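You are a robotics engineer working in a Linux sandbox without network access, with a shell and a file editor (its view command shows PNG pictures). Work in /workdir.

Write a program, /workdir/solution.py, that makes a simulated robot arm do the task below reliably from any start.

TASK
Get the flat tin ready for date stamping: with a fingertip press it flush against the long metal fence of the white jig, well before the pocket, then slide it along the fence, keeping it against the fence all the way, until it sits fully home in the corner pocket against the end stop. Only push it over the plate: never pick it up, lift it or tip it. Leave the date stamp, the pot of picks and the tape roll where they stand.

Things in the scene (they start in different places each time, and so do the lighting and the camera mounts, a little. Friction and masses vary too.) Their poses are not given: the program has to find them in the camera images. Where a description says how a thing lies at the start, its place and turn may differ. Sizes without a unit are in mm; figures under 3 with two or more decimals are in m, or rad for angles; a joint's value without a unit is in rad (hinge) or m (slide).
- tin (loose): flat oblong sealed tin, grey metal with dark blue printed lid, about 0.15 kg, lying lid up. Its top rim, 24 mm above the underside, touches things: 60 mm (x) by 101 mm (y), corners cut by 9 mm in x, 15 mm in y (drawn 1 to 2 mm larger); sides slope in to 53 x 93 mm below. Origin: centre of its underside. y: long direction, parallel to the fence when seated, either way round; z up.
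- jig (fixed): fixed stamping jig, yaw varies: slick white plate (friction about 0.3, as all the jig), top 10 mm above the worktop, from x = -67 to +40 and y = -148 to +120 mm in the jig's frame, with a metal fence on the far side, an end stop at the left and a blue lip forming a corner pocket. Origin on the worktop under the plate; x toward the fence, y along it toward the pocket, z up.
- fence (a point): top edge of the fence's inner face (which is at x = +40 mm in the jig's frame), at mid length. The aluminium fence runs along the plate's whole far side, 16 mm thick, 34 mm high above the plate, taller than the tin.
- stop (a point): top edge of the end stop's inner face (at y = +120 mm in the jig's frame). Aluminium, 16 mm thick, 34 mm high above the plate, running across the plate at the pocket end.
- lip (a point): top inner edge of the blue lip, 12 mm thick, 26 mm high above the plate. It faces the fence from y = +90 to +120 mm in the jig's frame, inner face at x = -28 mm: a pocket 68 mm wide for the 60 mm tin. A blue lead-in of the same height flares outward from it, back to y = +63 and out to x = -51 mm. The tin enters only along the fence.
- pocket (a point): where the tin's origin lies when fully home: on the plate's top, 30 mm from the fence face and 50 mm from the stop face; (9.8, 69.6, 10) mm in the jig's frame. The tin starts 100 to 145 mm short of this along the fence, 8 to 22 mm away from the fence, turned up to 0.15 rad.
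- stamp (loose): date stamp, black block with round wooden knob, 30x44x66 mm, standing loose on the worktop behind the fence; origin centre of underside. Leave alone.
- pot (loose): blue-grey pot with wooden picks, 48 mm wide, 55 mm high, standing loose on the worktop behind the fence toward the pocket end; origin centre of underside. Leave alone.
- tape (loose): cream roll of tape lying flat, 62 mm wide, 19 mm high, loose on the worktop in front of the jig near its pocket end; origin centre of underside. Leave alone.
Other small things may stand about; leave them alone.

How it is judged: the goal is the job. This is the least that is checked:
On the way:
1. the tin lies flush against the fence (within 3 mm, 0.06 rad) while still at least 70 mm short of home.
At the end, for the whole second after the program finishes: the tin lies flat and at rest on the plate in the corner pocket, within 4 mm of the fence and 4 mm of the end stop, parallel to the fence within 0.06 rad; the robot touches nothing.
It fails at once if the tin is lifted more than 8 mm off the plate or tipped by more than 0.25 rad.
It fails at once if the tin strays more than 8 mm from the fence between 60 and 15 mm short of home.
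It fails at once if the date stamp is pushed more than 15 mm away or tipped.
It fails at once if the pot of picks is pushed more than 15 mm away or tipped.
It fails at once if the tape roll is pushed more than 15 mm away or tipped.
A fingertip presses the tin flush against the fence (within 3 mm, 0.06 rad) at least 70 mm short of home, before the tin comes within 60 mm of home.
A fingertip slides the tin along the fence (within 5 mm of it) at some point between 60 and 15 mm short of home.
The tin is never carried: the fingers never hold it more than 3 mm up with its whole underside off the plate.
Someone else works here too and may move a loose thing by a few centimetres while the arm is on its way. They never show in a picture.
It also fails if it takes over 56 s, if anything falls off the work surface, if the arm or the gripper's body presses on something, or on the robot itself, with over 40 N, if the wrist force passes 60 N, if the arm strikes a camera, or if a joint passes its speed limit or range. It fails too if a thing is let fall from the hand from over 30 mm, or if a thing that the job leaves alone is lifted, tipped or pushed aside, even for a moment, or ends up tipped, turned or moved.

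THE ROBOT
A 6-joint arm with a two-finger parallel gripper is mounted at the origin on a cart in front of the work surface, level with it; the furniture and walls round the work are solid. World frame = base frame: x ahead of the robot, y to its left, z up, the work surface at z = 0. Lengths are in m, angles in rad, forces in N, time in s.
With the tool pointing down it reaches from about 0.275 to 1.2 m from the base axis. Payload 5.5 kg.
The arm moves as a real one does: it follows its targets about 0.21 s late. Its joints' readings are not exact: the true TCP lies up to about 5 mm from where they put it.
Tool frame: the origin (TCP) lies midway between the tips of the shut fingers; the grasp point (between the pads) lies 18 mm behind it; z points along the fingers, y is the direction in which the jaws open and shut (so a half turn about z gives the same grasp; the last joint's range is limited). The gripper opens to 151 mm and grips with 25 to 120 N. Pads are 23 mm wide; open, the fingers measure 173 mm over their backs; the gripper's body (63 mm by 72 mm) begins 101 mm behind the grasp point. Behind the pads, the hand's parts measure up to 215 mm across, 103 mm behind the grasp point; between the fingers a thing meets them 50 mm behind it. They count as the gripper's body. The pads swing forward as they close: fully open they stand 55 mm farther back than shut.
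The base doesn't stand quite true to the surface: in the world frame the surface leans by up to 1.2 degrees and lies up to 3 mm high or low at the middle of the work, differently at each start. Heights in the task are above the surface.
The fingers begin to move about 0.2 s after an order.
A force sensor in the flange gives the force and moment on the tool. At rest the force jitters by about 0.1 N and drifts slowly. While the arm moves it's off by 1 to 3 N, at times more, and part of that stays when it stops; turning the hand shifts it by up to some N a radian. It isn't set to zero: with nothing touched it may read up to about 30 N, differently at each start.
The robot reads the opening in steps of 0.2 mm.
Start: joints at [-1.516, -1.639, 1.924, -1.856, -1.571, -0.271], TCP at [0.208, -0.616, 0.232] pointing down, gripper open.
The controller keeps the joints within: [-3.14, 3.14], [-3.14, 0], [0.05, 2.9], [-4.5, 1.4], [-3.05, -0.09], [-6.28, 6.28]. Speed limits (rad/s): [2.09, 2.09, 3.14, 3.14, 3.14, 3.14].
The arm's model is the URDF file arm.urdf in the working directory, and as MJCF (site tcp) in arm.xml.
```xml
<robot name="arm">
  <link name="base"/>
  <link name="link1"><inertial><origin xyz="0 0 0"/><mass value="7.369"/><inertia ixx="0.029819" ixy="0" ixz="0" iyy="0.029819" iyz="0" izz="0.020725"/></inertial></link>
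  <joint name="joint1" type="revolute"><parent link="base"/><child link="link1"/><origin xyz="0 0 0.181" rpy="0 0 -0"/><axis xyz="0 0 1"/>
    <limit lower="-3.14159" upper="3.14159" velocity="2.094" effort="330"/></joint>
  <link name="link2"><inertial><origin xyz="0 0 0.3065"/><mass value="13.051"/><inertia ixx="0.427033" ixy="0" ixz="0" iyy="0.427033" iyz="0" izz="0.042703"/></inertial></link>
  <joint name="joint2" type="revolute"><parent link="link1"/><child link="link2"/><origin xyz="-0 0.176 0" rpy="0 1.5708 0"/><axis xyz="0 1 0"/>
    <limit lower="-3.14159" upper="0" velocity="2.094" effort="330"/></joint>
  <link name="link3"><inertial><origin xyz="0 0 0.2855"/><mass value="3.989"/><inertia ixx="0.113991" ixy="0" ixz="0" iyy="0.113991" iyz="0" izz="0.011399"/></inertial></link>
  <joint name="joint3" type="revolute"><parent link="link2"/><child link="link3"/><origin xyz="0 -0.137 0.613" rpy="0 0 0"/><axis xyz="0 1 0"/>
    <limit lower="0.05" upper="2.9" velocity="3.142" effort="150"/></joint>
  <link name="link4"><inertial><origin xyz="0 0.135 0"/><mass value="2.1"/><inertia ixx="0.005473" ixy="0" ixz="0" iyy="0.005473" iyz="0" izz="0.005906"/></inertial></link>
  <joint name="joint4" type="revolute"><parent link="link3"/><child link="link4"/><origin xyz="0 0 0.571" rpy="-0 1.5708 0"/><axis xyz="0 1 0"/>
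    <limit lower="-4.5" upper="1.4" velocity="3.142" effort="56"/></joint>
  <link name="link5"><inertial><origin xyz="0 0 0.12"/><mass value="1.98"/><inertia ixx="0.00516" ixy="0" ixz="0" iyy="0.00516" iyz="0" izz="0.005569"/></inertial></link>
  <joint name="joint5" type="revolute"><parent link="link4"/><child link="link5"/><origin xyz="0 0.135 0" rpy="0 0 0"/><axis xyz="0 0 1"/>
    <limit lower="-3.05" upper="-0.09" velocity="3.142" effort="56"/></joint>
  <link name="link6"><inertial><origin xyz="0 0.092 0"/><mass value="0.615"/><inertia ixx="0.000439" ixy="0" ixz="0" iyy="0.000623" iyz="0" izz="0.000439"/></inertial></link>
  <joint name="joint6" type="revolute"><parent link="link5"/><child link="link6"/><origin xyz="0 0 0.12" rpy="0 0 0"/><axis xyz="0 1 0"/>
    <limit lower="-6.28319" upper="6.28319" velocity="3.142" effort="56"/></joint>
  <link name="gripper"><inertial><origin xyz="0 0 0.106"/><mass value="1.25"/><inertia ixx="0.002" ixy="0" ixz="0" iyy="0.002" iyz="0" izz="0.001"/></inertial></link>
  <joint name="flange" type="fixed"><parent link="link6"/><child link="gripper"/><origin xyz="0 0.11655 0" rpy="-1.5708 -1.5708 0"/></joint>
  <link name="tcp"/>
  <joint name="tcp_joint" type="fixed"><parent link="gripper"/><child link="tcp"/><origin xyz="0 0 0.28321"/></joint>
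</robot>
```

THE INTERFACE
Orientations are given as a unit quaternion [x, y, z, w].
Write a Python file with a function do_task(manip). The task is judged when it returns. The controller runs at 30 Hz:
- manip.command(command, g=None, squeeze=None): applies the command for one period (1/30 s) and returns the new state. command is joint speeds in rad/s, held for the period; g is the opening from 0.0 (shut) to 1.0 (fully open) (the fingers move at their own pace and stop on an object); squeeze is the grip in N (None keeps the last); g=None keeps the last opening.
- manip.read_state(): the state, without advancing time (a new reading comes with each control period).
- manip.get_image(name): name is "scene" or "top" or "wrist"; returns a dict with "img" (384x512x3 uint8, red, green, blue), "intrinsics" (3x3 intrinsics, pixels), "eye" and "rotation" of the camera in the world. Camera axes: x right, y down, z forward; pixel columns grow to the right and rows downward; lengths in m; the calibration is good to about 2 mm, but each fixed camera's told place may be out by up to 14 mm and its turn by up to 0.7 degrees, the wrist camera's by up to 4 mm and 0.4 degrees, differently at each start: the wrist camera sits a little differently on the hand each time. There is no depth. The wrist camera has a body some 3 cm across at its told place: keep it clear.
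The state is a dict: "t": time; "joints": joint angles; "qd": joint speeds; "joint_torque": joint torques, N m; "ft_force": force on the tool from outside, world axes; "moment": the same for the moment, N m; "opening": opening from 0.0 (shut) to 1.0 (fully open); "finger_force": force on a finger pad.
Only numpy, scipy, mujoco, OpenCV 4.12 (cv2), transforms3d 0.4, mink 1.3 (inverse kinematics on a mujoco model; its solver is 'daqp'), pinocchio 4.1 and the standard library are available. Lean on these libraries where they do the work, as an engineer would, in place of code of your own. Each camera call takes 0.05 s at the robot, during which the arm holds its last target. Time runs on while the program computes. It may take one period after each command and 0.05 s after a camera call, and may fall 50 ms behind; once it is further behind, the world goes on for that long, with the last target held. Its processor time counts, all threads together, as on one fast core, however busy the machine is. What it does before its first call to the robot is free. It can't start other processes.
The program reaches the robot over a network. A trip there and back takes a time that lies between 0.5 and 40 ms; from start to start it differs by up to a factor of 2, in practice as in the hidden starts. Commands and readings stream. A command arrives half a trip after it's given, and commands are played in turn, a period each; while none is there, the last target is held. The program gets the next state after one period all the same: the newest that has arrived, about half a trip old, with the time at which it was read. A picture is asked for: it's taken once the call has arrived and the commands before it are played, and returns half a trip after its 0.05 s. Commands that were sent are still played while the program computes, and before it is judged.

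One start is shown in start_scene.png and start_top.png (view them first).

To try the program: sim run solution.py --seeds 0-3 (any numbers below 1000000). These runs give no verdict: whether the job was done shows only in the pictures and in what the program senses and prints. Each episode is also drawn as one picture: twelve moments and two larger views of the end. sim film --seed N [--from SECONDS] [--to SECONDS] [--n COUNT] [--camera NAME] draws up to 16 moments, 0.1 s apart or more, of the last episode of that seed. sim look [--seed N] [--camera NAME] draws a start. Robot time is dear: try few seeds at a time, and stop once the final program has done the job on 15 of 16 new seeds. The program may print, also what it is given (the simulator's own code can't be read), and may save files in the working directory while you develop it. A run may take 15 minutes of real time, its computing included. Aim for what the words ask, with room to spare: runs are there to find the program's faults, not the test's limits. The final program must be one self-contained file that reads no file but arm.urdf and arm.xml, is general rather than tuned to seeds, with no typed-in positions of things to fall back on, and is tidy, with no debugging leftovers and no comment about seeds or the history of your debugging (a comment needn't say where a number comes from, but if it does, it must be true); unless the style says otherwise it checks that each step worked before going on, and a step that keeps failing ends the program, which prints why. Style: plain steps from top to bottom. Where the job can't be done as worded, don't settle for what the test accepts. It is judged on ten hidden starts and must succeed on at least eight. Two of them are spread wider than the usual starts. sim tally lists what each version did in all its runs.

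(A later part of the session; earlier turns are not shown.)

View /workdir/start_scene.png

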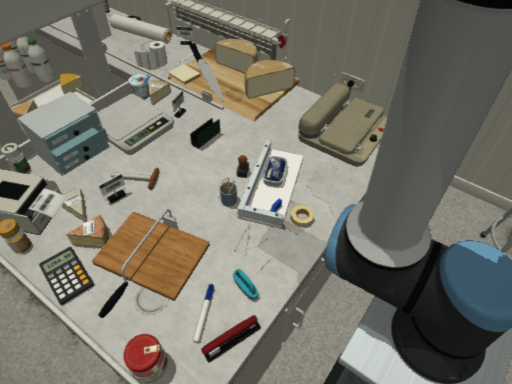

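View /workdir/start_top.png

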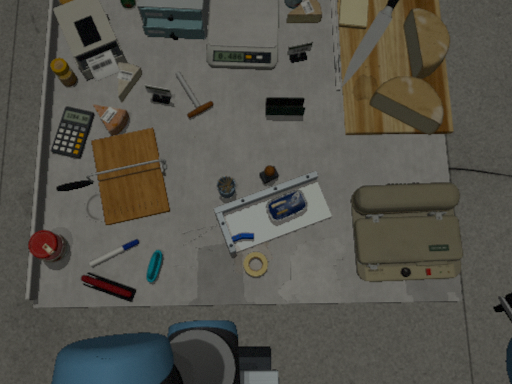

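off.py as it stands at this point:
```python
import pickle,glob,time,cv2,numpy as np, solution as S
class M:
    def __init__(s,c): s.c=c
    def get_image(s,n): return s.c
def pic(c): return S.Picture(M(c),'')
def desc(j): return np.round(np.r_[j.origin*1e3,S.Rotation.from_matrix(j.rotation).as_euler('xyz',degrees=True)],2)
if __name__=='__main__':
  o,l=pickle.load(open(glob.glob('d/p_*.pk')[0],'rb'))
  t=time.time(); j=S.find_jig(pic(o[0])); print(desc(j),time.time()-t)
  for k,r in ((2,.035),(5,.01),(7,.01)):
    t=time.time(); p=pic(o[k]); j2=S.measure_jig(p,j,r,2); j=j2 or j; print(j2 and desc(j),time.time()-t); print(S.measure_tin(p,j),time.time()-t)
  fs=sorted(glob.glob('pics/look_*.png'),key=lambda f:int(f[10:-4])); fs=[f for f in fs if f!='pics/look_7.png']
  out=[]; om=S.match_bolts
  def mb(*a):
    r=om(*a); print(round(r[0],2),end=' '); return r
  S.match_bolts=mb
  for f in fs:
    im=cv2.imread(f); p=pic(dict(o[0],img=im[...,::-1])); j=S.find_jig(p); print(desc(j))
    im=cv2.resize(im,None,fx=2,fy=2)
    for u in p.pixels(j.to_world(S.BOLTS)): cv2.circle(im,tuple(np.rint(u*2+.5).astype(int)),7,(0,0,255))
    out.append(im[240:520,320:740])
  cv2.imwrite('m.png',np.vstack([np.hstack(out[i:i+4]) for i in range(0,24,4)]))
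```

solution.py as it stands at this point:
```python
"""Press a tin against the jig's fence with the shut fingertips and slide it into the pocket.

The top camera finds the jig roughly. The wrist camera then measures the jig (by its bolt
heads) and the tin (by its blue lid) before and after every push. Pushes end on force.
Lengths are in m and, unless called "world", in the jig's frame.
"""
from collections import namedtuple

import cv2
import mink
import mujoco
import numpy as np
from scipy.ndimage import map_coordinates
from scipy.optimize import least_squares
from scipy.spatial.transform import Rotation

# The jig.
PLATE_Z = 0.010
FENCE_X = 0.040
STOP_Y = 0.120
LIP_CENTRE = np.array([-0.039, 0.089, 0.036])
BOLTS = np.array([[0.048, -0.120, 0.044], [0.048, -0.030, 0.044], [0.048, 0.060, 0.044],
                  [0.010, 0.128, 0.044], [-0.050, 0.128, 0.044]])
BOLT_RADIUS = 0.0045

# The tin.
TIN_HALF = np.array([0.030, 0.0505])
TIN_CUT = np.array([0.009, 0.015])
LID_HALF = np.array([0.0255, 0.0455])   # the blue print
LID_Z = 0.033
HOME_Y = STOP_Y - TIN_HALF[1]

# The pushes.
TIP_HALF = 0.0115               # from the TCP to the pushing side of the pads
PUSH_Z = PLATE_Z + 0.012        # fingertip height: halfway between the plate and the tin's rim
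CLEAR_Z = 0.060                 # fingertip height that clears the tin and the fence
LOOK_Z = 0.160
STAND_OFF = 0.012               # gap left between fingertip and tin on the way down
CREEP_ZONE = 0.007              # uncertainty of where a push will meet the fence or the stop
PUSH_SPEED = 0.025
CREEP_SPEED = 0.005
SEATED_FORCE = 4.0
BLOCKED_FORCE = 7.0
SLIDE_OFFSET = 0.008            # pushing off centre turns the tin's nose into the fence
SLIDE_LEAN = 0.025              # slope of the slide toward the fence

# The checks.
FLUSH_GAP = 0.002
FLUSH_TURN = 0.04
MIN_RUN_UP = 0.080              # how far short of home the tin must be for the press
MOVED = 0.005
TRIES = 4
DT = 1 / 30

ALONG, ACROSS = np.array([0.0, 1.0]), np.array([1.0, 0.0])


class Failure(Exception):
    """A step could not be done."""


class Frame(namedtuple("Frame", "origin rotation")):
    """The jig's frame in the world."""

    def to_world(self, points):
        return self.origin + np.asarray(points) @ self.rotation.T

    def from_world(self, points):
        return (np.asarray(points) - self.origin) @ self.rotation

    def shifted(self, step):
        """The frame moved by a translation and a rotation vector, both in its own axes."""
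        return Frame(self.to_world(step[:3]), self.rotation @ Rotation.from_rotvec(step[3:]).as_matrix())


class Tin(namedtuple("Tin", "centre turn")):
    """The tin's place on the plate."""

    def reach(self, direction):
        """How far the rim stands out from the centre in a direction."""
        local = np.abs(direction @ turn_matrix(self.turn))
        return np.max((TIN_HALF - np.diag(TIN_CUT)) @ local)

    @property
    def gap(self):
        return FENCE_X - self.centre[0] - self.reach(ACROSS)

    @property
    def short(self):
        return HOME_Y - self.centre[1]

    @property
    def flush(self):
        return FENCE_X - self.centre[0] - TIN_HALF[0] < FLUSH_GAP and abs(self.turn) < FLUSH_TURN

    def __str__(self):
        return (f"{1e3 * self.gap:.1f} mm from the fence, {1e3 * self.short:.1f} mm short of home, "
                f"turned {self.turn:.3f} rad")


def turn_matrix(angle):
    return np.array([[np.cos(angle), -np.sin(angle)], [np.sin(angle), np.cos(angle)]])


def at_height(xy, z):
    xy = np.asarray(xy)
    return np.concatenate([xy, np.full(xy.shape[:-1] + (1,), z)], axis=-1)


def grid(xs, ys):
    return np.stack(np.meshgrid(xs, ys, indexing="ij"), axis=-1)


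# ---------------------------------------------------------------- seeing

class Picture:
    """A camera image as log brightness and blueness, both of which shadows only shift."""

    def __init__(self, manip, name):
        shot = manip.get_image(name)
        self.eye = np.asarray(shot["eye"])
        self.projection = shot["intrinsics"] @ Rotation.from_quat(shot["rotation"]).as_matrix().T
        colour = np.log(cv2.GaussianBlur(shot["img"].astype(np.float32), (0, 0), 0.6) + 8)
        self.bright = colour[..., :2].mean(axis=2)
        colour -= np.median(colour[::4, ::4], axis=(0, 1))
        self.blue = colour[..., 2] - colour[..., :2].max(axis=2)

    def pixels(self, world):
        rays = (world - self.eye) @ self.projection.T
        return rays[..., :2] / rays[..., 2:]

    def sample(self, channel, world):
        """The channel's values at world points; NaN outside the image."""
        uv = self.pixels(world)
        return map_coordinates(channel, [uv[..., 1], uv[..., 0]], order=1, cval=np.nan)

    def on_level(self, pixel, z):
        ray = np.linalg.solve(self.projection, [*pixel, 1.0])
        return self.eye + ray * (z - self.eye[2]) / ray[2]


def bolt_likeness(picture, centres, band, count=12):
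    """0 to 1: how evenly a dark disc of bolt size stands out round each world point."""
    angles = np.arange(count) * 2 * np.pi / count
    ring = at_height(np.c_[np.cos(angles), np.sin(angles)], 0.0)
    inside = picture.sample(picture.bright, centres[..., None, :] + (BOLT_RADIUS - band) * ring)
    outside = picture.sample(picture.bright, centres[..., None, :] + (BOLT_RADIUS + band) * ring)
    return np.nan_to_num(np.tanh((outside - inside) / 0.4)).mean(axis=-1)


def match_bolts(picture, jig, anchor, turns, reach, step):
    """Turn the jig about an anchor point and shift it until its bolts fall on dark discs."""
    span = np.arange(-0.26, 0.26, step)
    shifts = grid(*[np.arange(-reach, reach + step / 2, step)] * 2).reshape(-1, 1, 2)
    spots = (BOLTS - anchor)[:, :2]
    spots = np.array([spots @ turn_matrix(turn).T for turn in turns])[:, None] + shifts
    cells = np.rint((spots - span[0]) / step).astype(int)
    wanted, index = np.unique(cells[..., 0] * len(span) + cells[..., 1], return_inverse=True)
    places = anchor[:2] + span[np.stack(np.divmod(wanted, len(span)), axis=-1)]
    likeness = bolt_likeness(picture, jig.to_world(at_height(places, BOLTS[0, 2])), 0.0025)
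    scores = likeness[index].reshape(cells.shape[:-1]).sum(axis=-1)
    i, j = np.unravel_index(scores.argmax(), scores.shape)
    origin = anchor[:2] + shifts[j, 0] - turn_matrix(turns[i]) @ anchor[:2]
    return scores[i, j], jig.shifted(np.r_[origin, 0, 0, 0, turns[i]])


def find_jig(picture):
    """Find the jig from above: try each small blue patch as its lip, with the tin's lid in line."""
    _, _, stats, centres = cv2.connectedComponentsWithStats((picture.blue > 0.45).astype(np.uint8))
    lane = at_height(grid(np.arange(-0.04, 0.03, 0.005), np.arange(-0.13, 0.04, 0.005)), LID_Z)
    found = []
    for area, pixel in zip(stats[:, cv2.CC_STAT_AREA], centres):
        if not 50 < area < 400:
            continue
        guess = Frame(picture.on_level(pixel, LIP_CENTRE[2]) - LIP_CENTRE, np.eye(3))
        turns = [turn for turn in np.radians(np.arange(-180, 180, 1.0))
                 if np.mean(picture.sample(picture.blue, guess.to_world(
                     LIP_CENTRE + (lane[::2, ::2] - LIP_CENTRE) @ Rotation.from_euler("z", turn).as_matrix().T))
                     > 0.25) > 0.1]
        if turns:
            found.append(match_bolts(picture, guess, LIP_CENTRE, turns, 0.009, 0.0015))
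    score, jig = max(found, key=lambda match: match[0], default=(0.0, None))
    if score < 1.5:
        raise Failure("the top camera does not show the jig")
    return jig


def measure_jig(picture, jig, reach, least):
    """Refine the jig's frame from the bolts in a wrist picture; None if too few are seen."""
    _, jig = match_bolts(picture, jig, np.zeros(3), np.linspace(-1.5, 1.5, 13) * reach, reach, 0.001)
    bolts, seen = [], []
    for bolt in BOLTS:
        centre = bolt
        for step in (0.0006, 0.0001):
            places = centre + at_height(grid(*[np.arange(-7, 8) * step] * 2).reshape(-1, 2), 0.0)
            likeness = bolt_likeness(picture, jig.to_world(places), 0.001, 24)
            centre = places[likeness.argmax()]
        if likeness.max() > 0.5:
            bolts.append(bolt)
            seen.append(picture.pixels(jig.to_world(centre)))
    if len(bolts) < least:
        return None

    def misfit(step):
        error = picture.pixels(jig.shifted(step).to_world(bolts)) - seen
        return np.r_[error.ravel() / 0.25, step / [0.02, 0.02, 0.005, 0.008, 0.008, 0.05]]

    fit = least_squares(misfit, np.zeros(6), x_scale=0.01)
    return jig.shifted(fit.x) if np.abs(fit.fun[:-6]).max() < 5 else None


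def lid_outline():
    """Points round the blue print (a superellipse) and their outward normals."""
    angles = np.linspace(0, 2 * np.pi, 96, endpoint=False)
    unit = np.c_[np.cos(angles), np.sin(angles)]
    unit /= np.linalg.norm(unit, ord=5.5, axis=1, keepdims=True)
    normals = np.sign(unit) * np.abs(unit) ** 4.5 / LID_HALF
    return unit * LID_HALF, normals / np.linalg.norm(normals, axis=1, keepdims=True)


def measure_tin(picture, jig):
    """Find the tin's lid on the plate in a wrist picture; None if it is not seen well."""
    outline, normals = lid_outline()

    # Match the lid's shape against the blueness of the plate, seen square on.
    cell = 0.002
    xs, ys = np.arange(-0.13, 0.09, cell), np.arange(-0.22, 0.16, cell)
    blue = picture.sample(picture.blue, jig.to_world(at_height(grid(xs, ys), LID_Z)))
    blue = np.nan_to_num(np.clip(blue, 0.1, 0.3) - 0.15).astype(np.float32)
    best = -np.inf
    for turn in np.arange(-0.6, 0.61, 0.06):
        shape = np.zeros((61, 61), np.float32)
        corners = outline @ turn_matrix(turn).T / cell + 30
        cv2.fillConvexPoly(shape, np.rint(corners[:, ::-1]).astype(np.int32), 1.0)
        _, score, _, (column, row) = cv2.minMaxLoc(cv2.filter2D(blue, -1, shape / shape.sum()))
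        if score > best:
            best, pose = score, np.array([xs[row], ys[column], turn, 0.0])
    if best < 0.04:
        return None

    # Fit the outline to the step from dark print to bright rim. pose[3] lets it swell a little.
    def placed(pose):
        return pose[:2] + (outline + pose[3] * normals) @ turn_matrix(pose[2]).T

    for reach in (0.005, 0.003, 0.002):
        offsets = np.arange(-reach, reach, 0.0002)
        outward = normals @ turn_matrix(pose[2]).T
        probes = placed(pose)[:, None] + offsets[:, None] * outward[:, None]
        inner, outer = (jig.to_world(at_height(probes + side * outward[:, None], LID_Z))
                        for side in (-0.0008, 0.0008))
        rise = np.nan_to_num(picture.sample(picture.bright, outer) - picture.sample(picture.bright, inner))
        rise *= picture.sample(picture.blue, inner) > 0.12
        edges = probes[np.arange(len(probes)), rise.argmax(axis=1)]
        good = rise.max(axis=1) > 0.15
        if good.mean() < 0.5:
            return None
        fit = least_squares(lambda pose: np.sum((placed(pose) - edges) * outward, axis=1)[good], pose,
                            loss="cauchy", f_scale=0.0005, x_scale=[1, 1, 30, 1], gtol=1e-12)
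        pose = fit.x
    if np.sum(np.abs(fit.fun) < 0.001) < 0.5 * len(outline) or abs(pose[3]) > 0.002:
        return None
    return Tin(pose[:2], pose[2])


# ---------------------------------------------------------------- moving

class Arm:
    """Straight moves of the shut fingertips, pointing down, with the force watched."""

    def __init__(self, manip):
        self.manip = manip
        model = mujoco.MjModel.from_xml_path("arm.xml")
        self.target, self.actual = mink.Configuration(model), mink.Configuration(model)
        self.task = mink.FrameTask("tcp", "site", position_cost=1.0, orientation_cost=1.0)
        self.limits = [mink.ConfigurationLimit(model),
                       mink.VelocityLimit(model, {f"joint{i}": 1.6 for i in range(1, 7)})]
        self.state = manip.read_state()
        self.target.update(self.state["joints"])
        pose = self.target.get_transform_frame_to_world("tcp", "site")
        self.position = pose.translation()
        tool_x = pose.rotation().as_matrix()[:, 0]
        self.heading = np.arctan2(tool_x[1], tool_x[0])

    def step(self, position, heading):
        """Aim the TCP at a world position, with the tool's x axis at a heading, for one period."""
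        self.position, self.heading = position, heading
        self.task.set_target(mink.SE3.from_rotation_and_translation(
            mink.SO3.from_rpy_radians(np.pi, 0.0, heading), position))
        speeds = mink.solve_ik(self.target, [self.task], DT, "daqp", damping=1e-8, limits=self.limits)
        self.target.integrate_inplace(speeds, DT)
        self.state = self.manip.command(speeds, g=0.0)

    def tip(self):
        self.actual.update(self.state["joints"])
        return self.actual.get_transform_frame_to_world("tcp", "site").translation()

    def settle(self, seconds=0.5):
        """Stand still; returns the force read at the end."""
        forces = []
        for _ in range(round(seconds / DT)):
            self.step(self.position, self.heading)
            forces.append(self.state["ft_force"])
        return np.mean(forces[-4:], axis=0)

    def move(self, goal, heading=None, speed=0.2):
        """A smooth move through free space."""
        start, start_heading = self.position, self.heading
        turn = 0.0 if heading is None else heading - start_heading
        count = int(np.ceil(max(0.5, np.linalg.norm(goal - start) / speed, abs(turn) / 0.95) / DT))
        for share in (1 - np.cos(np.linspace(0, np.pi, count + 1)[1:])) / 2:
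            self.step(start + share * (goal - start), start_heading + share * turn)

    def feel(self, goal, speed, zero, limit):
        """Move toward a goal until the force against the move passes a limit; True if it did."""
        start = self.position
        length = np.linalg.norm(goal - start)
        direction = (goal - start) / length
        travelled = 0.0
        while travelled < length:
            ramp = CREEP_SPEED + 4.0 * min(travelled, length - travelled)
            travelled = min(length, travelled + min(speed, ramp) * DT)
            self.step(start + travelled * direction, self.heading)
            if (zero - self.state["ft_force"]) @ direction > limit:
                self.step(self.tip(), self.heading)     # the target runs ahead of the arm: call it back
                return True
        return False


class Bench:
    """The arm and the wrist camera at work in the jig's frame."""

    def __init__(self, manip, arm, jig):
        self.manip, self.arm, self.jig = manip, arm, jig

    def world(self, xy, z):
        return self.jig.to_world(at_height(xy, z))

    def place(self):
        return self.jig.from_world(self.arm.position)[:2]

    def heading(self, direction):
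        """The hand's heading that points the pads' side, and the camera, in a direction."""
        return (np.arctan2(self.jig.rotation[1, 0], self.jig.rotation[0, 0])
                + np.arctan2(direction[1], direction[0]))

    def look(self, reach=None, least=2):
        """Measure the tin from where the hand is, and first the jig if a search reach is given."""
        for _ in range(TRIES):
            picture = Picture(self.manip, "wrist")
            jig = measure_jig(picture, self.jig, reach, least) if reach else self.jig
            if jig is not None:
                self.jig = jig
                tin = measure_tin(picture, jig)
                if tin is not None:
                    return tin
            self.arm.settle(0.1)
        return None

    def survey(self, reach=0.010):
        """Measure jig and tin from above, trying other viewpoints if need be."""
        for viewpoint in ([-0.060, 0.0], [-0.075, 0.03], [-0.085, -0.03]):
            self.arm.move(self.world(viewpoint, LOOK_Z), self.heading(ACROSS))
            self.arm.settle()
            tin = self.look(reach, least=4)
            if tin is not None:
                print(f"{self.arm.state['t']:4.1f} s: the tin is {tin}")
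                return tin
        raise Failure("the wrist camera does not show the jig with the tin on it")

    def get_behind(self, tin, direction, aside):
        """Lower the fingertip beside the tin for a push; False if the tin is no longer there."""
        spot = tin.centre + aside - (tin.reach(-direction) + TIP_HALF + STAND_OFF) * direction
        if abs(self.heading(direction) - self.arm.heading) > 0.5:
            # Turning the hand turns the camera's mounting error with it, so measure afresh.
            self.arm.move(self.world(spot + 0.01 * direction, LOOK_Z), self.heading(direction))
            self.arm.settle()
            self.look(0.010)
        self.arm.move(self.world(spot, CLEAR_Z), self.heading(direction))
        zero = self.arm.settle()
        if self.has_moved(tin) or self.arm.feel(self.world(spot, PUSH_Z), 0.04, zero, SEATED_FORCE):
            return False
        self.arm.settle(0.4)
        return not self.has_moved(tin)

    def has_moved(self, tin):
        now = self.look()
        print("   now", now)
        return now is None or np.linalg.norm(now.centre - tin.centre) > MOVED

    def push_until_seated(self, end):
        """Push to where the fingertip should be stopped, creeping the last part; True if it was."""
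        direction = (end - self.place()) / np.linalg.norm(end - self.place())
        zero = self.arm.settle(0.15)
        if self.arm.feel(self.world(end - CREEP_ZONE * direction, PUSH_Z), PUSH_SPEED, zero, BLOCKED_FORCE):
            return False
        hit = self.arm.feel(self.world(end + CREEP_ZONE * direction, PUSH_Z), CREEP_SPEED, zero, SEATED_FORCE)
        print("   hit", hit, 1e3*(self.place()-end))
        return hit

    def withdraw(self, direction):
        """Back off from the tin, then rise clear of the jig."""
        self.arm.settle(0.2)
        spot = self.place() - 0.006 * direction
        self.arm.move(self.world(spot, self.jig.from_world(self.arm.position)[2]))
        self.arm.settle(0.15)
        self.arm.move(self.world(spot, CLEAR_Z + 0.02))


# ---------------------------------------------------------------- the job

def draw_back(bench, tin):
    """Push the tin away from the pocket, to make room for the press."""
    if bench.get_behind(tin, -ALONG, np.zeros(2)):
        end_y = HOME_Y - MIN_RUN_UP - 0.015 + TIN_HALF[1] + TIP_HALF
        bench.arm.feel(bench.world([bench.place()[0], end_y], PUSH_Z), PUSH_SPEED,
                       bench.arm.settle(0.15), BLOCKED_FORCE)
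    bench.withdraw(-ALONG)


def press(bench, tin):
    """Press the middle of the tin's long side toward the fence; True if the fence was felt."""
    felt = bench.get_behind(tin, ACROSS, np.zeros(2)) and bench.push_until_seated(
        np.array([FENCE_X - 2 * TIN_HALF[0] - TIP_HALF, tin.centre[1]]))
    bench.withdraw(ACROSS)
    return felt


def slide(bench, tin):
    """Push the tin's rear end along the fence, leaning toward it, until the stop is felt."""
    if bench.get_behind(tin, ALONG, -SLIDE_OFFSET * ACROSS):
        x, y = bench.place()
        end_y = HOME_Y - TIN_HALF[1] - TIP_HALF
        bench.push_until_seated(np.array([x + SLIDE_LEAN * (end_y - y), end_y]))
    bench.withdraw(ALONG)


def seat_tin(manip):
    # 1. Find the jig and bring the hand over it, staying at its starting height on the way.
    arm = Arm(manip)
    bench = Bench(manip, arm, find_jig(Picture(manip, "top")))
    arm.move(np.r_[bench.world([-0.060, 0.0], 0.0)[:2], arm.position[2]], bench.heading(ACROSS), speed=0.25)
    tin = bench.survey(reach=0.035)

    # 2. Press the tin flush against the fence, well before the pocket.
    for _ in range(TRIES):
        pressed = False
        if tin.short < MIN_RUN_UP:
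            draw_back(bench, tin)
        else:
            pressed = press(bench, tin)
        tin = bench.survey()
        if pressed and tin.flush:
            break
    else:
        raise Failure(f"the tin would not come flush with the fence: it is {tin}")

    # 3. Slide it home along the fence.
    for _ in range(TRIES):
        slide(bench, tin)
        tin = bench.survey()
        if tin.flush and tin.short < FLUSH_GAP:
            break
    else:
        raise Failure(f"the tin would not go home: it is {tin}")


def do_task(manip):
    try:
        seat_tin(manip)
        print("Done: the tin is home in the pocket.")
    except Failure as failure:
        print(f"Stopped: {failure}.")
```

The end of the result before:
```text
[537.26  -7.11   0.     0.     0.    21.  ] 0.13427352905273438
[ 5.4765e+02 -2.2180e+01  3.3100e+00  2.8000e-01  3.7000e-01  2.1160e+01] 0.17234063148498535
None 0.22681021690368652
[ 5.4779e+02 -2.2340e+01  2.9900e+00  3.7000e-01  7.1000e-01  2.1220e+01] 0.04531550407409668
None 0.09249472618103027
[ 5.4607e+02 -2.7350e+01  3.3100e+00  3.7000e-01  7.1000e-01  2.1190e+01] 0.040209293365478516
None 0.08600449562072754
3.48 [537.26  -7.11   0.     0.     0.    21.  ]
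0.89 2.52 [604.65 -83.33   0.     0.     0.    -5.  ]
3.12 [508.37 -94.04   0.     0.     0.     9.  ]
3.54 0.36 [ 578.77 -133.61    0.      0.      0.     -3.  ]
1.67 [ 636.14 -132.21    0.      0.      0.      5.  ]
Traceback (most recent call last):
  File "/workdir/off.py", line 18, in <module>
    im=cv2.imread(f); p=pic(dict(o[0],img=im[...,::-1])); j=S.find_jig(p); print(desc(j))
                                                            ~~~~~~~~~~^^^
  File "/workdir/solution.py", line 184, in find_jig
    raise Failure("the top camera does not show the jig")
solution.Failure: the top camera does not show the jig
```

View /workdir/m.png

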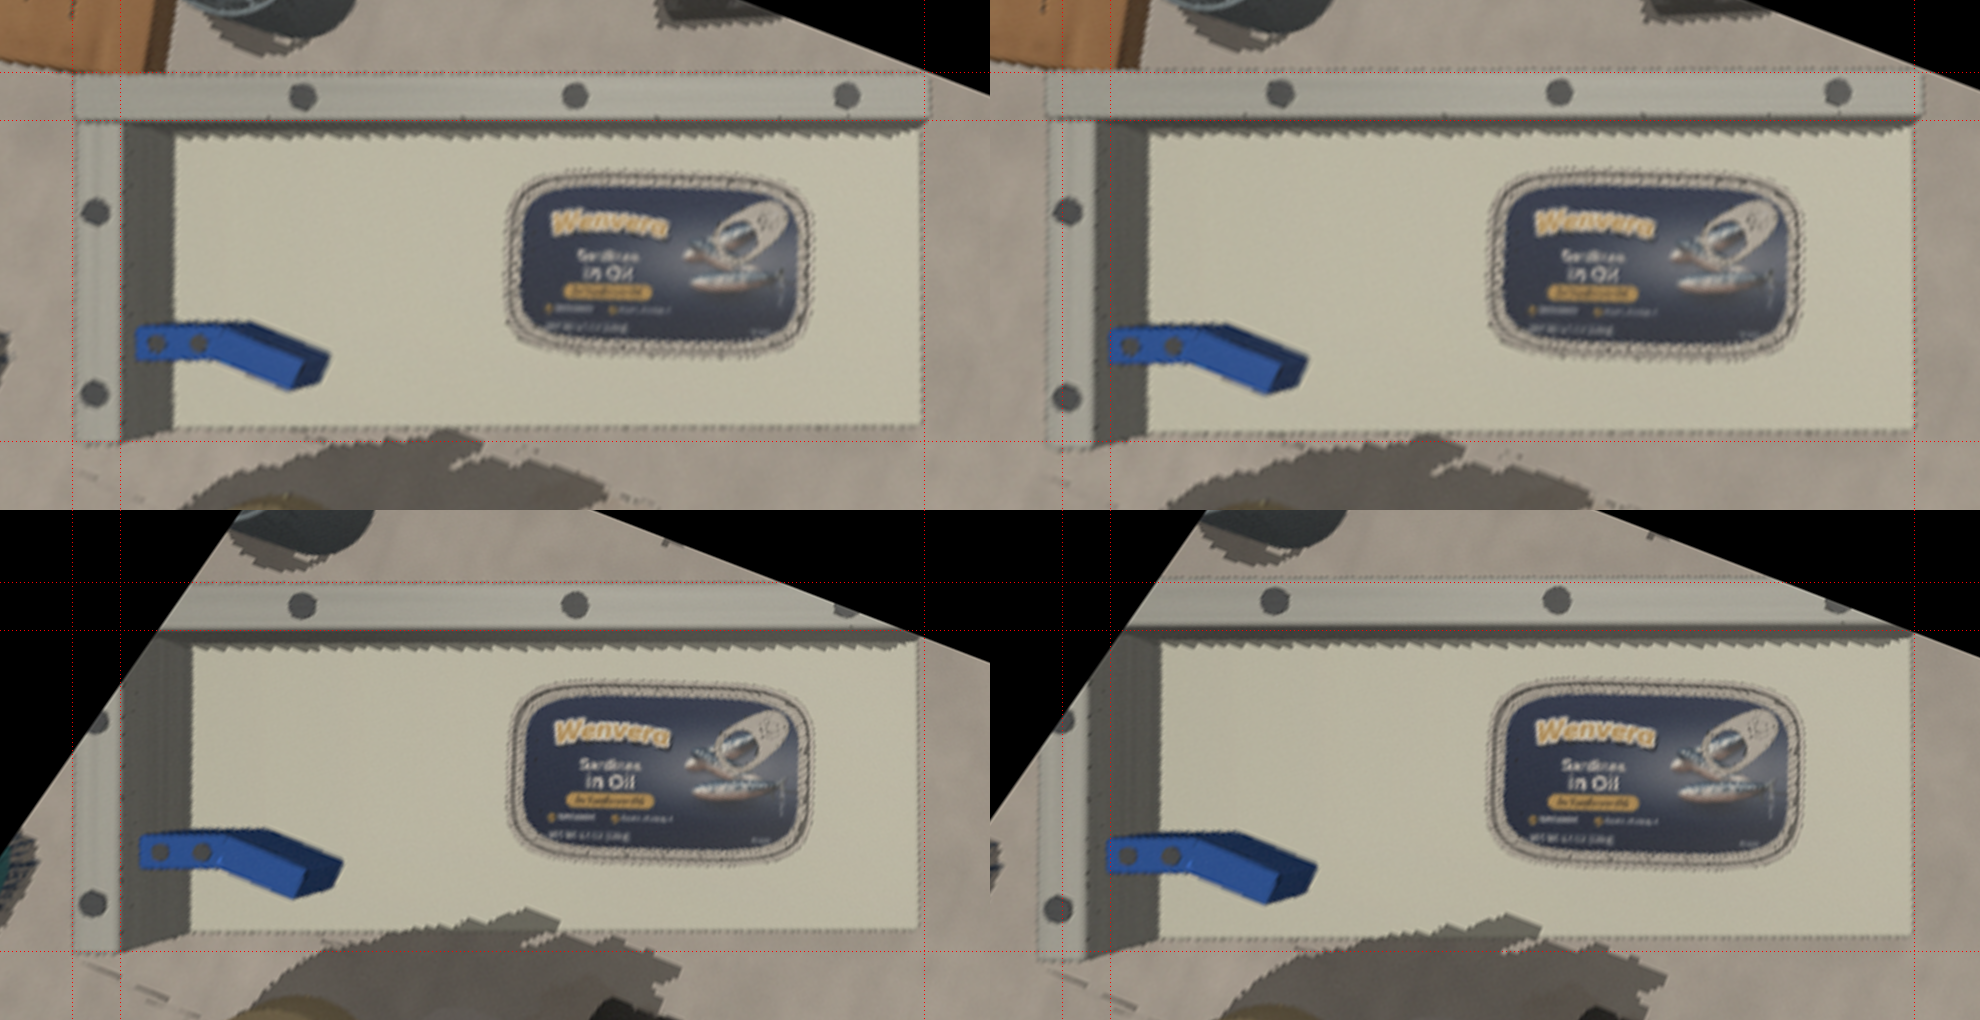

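```bash
cd /workdir; cat > grab.py <<'E'
import pickle,os
def do_task(manip):
    c=manip.get_image('top'); n=os.urandom(3).hex(); print(n,c['eye'],c['intrinsics'][0]); pickle.dump(c,open(f'/workdir/d/t_{n}.pk','wb'))
E
sim run grab.py --seeds 5-6; cat > t.py <<'E'
from off import *
o,l=pickle.load(open(glob.glob('d/p_*.pk')[0],'rb'))
j=S.find_jig(pic(o[0])); p=pic(o[2]); j=S.measure_jig(p,j,.035,2); p=pic(o[5]); j=S.measure_jig(p,j,.01,2)
ol=S.least_squares
def ls(*a,**k):
    f=ol(*a,**k); print(f.x,len(f.fun),np.round(f.fun*1e3,1)); return f
S.least_squares=ls
print(S.measure_tin(p,j))
W=j.to_world(S.at_height(S.grid(np.arange(.05,-.06,-.0002),np.arange(.02,-.14,-.0002)),.033))
cv2.imwrite('m.png',np.nan_to_num(np.hstack([np.exp(p.sample(p.bright,W)),np.clip(p.sample(p.blue,W)*400,0,255)])))
E
python t.py
```

View /workdir/m.png

```text
seed 5: ran (1.35 s)
  peaks (forces smoothed over 0.04 s; joint_speed as a share of its limit): {'wrist_N': 0.04, 'joint_speed': 0.0}
  printed:
    ae9a48 [ 0.28067052 -0.0909583   1.36188852] [525.23538495   0.         247.84113827]
seed 6: ran (1.35 s)
  peaks (forces smoothed over 0.04 s; joint_speed as a share of its limit): {'wrist_N': 0.03, 'joint_speed': 0.0}
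  printed:
    858235 [ 0.30397491 -0.08904698  1.37554844] [525.23538495   0.         247.84113827]
2 run
None
[ WARN:0@0.635] global loadsave.cpp:1063 imwrite_ Unsupported depth image for selected encoder is fallbacked to CV_8U.
```

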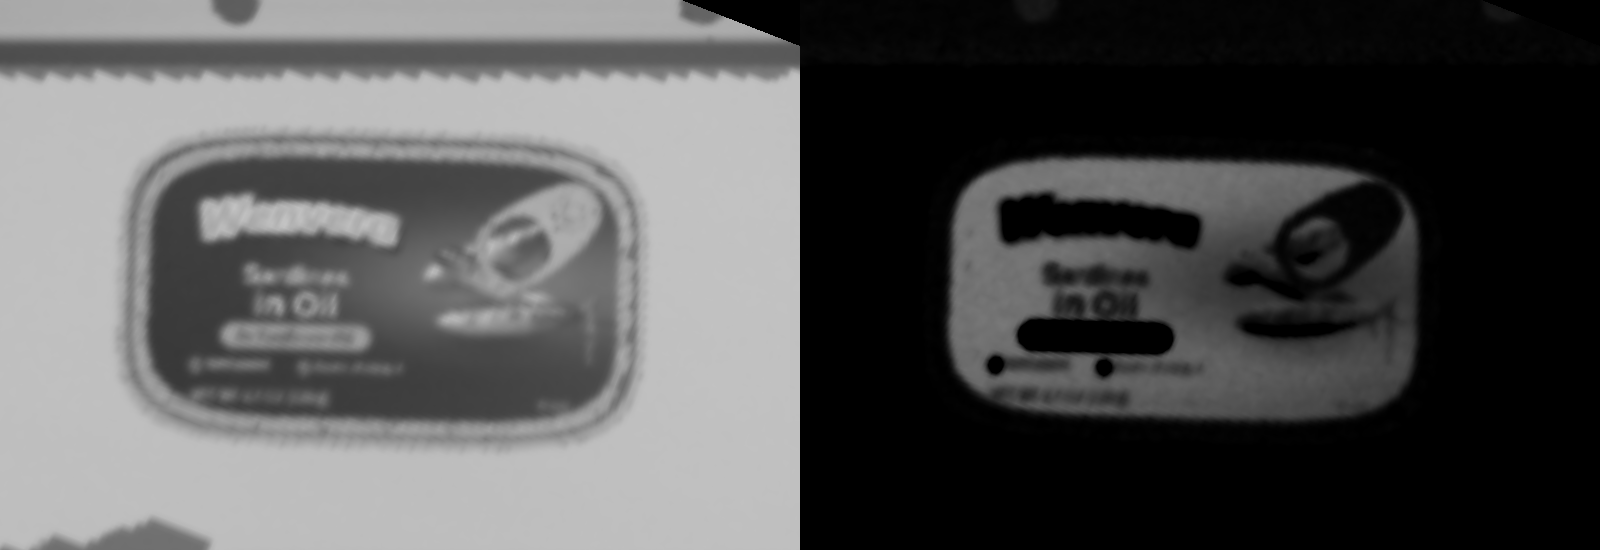

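```bash
cd /workdir; python - <<'E'
s=open('solution.py').read()
a=s.index('def find_jig'); b=s.index('def measure_jig')
s=s[:a]+'''def find_jig(picture):
    """Find the jig from above: try each small blue patch as its lip, with the tin's lid in line."""
    _, _, stats, centres = cv2.connectedComponentsWithStats((picture.blue > 0.4).astype(np.uint8))
    turns = np.radians(np.arange(-180, 180, 1.0))
    lane = at_height(grid(np.arange(-0.04, 0.03, 0.008), np.arange(-0.13, 0.04, 0.008)), LID_Z).reshape(-1, 3)
    lanes = np.array([Rotation.from_euler("z", turn).apply(lane - LIP_CENTRE) for turn in turns])
    found = []
    for area, pixel in zip(stats[:, cv2.CC_STAT_AREA], centres):
        if not 50 < area < 400:
            continue
        lip = picture.on_level(pixel, LIP_CENTRE[2])
        lid_share = np.mean(picture.sample(picture.blue, lip + lanes) > 0.15, axis=1)
        if lid_share.max() > 0.08:
            for rise in (-0.012, 0.0, 0.012):       # the camera's told height is not exact
                guess = Frame(picture.on_level(pixel, LIP_CENTRE[2] + rise) - LIP_CENTRE, np.eye(3))
                score, jig = match_bolts(picture, guess, LIP_CENTRE, turns[lid_share > 0.08], 0.009, 0.0015)
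                found.append((score, jig.shifted([0, 0, -rise, 0, 0, 0])))
    score, jig = max(found, key=lambda match: match[0], default=(0.0, None))
    if score < 1.2:
        raise Failure("the top camera does not show the jig")
    return jig


'''+s[b:]
a=s.index("    blue = np.nan_to_num(np.clip(blue, 0.1"); b=s.index("    # Fit the outline")
s=s[:a]+'''    blue = np.nan_to_num(np.clip(blue - np.nanmedian(blue), 0.0, 0.2)).astype(np.float32)
    best = -np.inf
    for turn in np.arange(-0.6, 0.61, 0.06):
        lid = np.zeros((65, 65), np.float32)
        corners = outline @ turn_matrix(turn).T / cell + 32
        cv2.fillConvexPoly(lid, np.rint(corners[:, ::-1]).astype(np.int32), 1.0)
        rim = cv2.dilate(lid, np.ones((5, 5), np.uint8)) - lid
        _, score, _, (column, row) = cv2.minMaxLoc(cv2.filter2D(blue, -1, lid / lid.sum() - rim / rim.sum()))
        if score > best:
            best, pose = score, np.array([xs[row], ys[column], turn, 0.0])

'''+s[b:]
a=s.index("        rise = np.nan_to_num(picture.sample(picture.bright, outer)"); b=s.index("        if good.mean()")
s=s[:a]+'''        fall = np.nan_to_num(picture.sample(picture.blue, inner) - picture.sample(picture.blue, outer))
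        edges = probes[np.arange(len(probes)), fall.argmax(axis=1)]
        good = fall.max(axis=1) > 0.04
'''+s[b:]
s=s.replace("step from dark print to bright rim","step from blue print to grey rim").replace("[0.0255, 0.0455]","[0.0263, 0.0467]")
open('solution.py','w').write(s)
E
python t.py 2>&1 | tail -22; python off.py; python -c "
from off import *
for f in glob.glob('d/t_*'):
    t=time.time();print(desc(S.find_jig(pic(pickle.load(open(f,'rb'))))),time.time()-t)"
```

View /workdir/m.png

```text
[-0.00770672 -0.05677021 -0.02647232 -0.00053837] 96 [-0.1  0.   0.1 -0.2  0.3 -0.   0.   0.1 -0.   0.6  0.6  0.9  1.   0.5
  0.2 -0.1 -0.1 -0.8 -0.8 -0.5 -0.5 -0.7 -0.4 -0.4 -0.5 -0.5 -0.4 -0.8
 -0.7 -0.7 -0.7 -0.1  0.1  0.3  0.9  1.1  1.   3.2  0.4  0.3  0.2  0.2
  0.   0.1  0.   0.1  0.4 -0.1  0.2  0.  -0.1 -0.2  0.1 -0.  -0.1 -0.
  0.3  0.4  0.3  0.4  0.8  0.4  0.7  0.  -0.4 -0.3 -0.8 -0.6 -0.4 -0.3
 -0.7 -0.6 -0.4 -0.3 -0.5 -0.4 -0.4 -0.4 -0.3 -0.1  0.1  0.2  0.3  0.4
  0.   0.6  0.3  0.5  0.3 -0.   0.3 -0.1  0.2 -0.1  0.2  0.1]
[-0.00770087 -0.05678182 -0.02799645 -0.00049088] 95 [-0.1  0.3 -0.1  0.3  0.1 -0.1  0.1  0.5 -0.1  0.7  0.7  0.9  0.9  0.9
  0.4  0.2 -0.4 -0.2 -0.4 -0.4 -0.4 -0.6 -0.6 -0.6 -0.4 -0.6 -0.4 -0.4
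 -0.8 -0.8 -0.8 -0.4 -0.2  0.   0.8  1.   1.   0.2  0.4  0.4  0.2  0.
  0.   0.2  0.   0.   0.4  0.   0.2  0.  -0.1 -0.1  0.1  0.1 -0.1  0.1
  0.3  0.5  0.3  0.5  0.7  0.7  0.7  0.1 -0.2 -0.4 -0.4 -0.4 -0.8 -0.5
 -0.3 -0.3 -0.5 -0.5 -0.3 -0.3 -0.5 -0.5 -0.3 -0.3 -0.1  0.3  0.3  0.2
  0.2  0.4  0.4  0.   0.4  0.   0.   0.   0.2  0.2  0. ]
[-0.00771465 -0.05679705 -0.02673421 -0.00050088] 95 [-0.2  0.2 -0.   0.4  0.2 -0.2  0.2  0.3 -0.1  0.5  0.5  0.9  0.9  0.8
  0.4  0.2 -0.2 -0.2 -0.4 -0.6 -0.6 -0.6 -0.6 -0.4 -0.4 -0.6 -0.4 -0.2
 -0.8 -0.8 -0.8 -0.4 -0.2 -0.   0.8  1.   0.8  0.2  0.4  0.2  0.2  0.
  0.   0.2  0.   0.   0.4  0.   0.2 -0.  -0.  -0.2  0.2 -0.  -0.  -0.
  0.4  0.4  0.4  0.4  0.8  0.8  0.8  0.  -0.2 -0.4 -0.4 -0.4 -0.8 -0.4
 -0.4 -0.2 -0.6 -0.4 -0.2 -0.4 -0.6 -0.4 -0.4 -0.2 -0.2  0.2  0.2  0.2
  0.2  0.4  0.4  0.2  0.4  0.  -0.  -0.   0.2  0.2 -0. ]
16.8 mm from the fence, 126.3 mm short of home, turned -0.027 rad
[538.67  -5.81   0.     0.     0.    21.  ] 0.37421751022338867
[ 5.4764e+02 -2.2180e+01  3.2700e+00  2.4000e-01  3.9000e-01  2.1140e+01] 0.1524062156677246
16.8 mm from the fence, 126.3 mm short of home, turned -0.026 rad 0.21402359008789062
[ 5.4774e+02 -2.2280e+01  2.9000e+00  3.4000e-01  7.5000e-01  2.1230e+01] 0.04455232620239258
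16.8 mm from the fence, 126.3 mm short of home, turned -0.027 rad 0.09098434448242188
[ 5.4607e+02 -2.7460e+01  3.2100e+00  3.4000e-01  7.4000e-01  2.1220e+01] 0.026265859603881836
16.7 mm from the fence, 125.9 mm short of home, turned -0.027 rad 0.06395578384399414
1.52 1.57 1.52 0.73 0.62 0.56 3.48 3.45 3.23 1.63 1.67 1.68 [538.67  -5.81   0.     0.     0.    21.  ]
0.95 0.98 0.97 2.08 2.08 2.04 3.14 2.48 2.4 0.73 0.74 0.75 [607.52 -83.83   0.     0.     0.    -5.  ]
1.21 1.18 1.15 0.9 0.75 0.82 0.66 0.71 0.76 3.62 3.08 2.45 0.55 0.53 0.52 [509.8  -94.51   0.     0.     0.    10.  ]
1.16 1.14 1.13 3.74 3.49 2.98 0.47 0.5 0.49 [ 580.74 -133.75    0.      0.      0.     -3.  ]
0.43 0.36 0.31 2.04 1.89 1.84 [ 603.05 -130.06    0.      0.      0.    -11.  ]
3.05 2.41 1.82 [ 540.8 -159.5    0.     0.     0.     1. ]
1.29 1.39 1.48 0.74 0.71 0.74 3.89 3.79 3.5 [ 570.02 -109.69    0.      0.      0.     -2.  ]
0.39 0.36 0.38 3.6 3.14 2.64 0.93 0.9 0.89 [495.65 -11.21   0.     0.     0.    21.  ]
1.37 1.36 1.3 0.92 1.0 1.05 2.5 2.18 2.19 [ 576.   -101.22    0.      0.      0.     10.  ]
2.88 2.19 2.2 [ 526.57 -115.35    0.      0.      0.      2.  ]
1.34 1.4 1.43 3.69 3.6 3.35 0.86 0.83 0.8 1.15 1.23 1.16 [480.99 -64.79   0.     0.     0.   -10.  ]
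1.19 1.15 1.14 3.11 2.51 2.57 0.65 0.83 0.98 1.35 1.13 1.21 [499.01 -10.05   0.     0.     0.    -5.  ]
3.75 3.7 3.47 [ 582.62 -140.31    0.      0.      0.      0.  ]
1.4 1.46 1.5 0.69 0.59 0.51 3.9 3.67 2.85 0.62 0.68 0.66 [546.54 -89.5    0.     0.     0.    17.  ]
3.14 2.9 2.45 [603.8  -73.76   0.     0.     0.   -11.  ]
1.23 1.2 1.14 0.98 0.98 0.97 3.23 2.45 2.14 [546.52 -93.66   0.     0.     0.     0.  ]
3.76 3.88 3.63 [ 577.51 -102.39    0.      0.      0.      3.  ]
1.28 1.28 1.32 3.13 2.47 2.14 0.55 0.55 0.55 0.9 0.83 0.83 [ 572.21 -167.5     0.      0.      0.    -10.  ]
2.94 2.24 2.1 1.55 1.55 1.51 [508.68 -15.84   0.     0.     0.    -7.  ]
0.82 0.93 1.03 2.89 2.27 1.82 0.76 0.81 0.81 [ 513.57 -135.28    0.      0.      0.      7.  ]
2.59 2.21 2.19 0.87 0.85 0.89 [ 512.05 -153.45    0.      0.      0.     -7.  ]
1.29 1.35 1.43 0.63 0.63 0.63 2.72 1.97 1.54 [559.88 -74.83   0.     0.     0.     9.  ]
0.94 0.9 0.83 2.58 1.74 1.7 0.92 0.94 0.96 0.72 0.72 0.73 [ 588.78 -114.01    0.      0.      0.     -2.  ]
1.21 1.34 1.44 0.95 0.97 1.0 3.46 3.34 2.98 [ 565.9  -108.88    0.      0.      0.      6.  ]
[ 560.51 -177.73    0.      0.      0.      4.  ] 0.10651469230651855
[ 662.56 -144.12    0.      0.      0.      0.  ] 0.12545561790466309
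```

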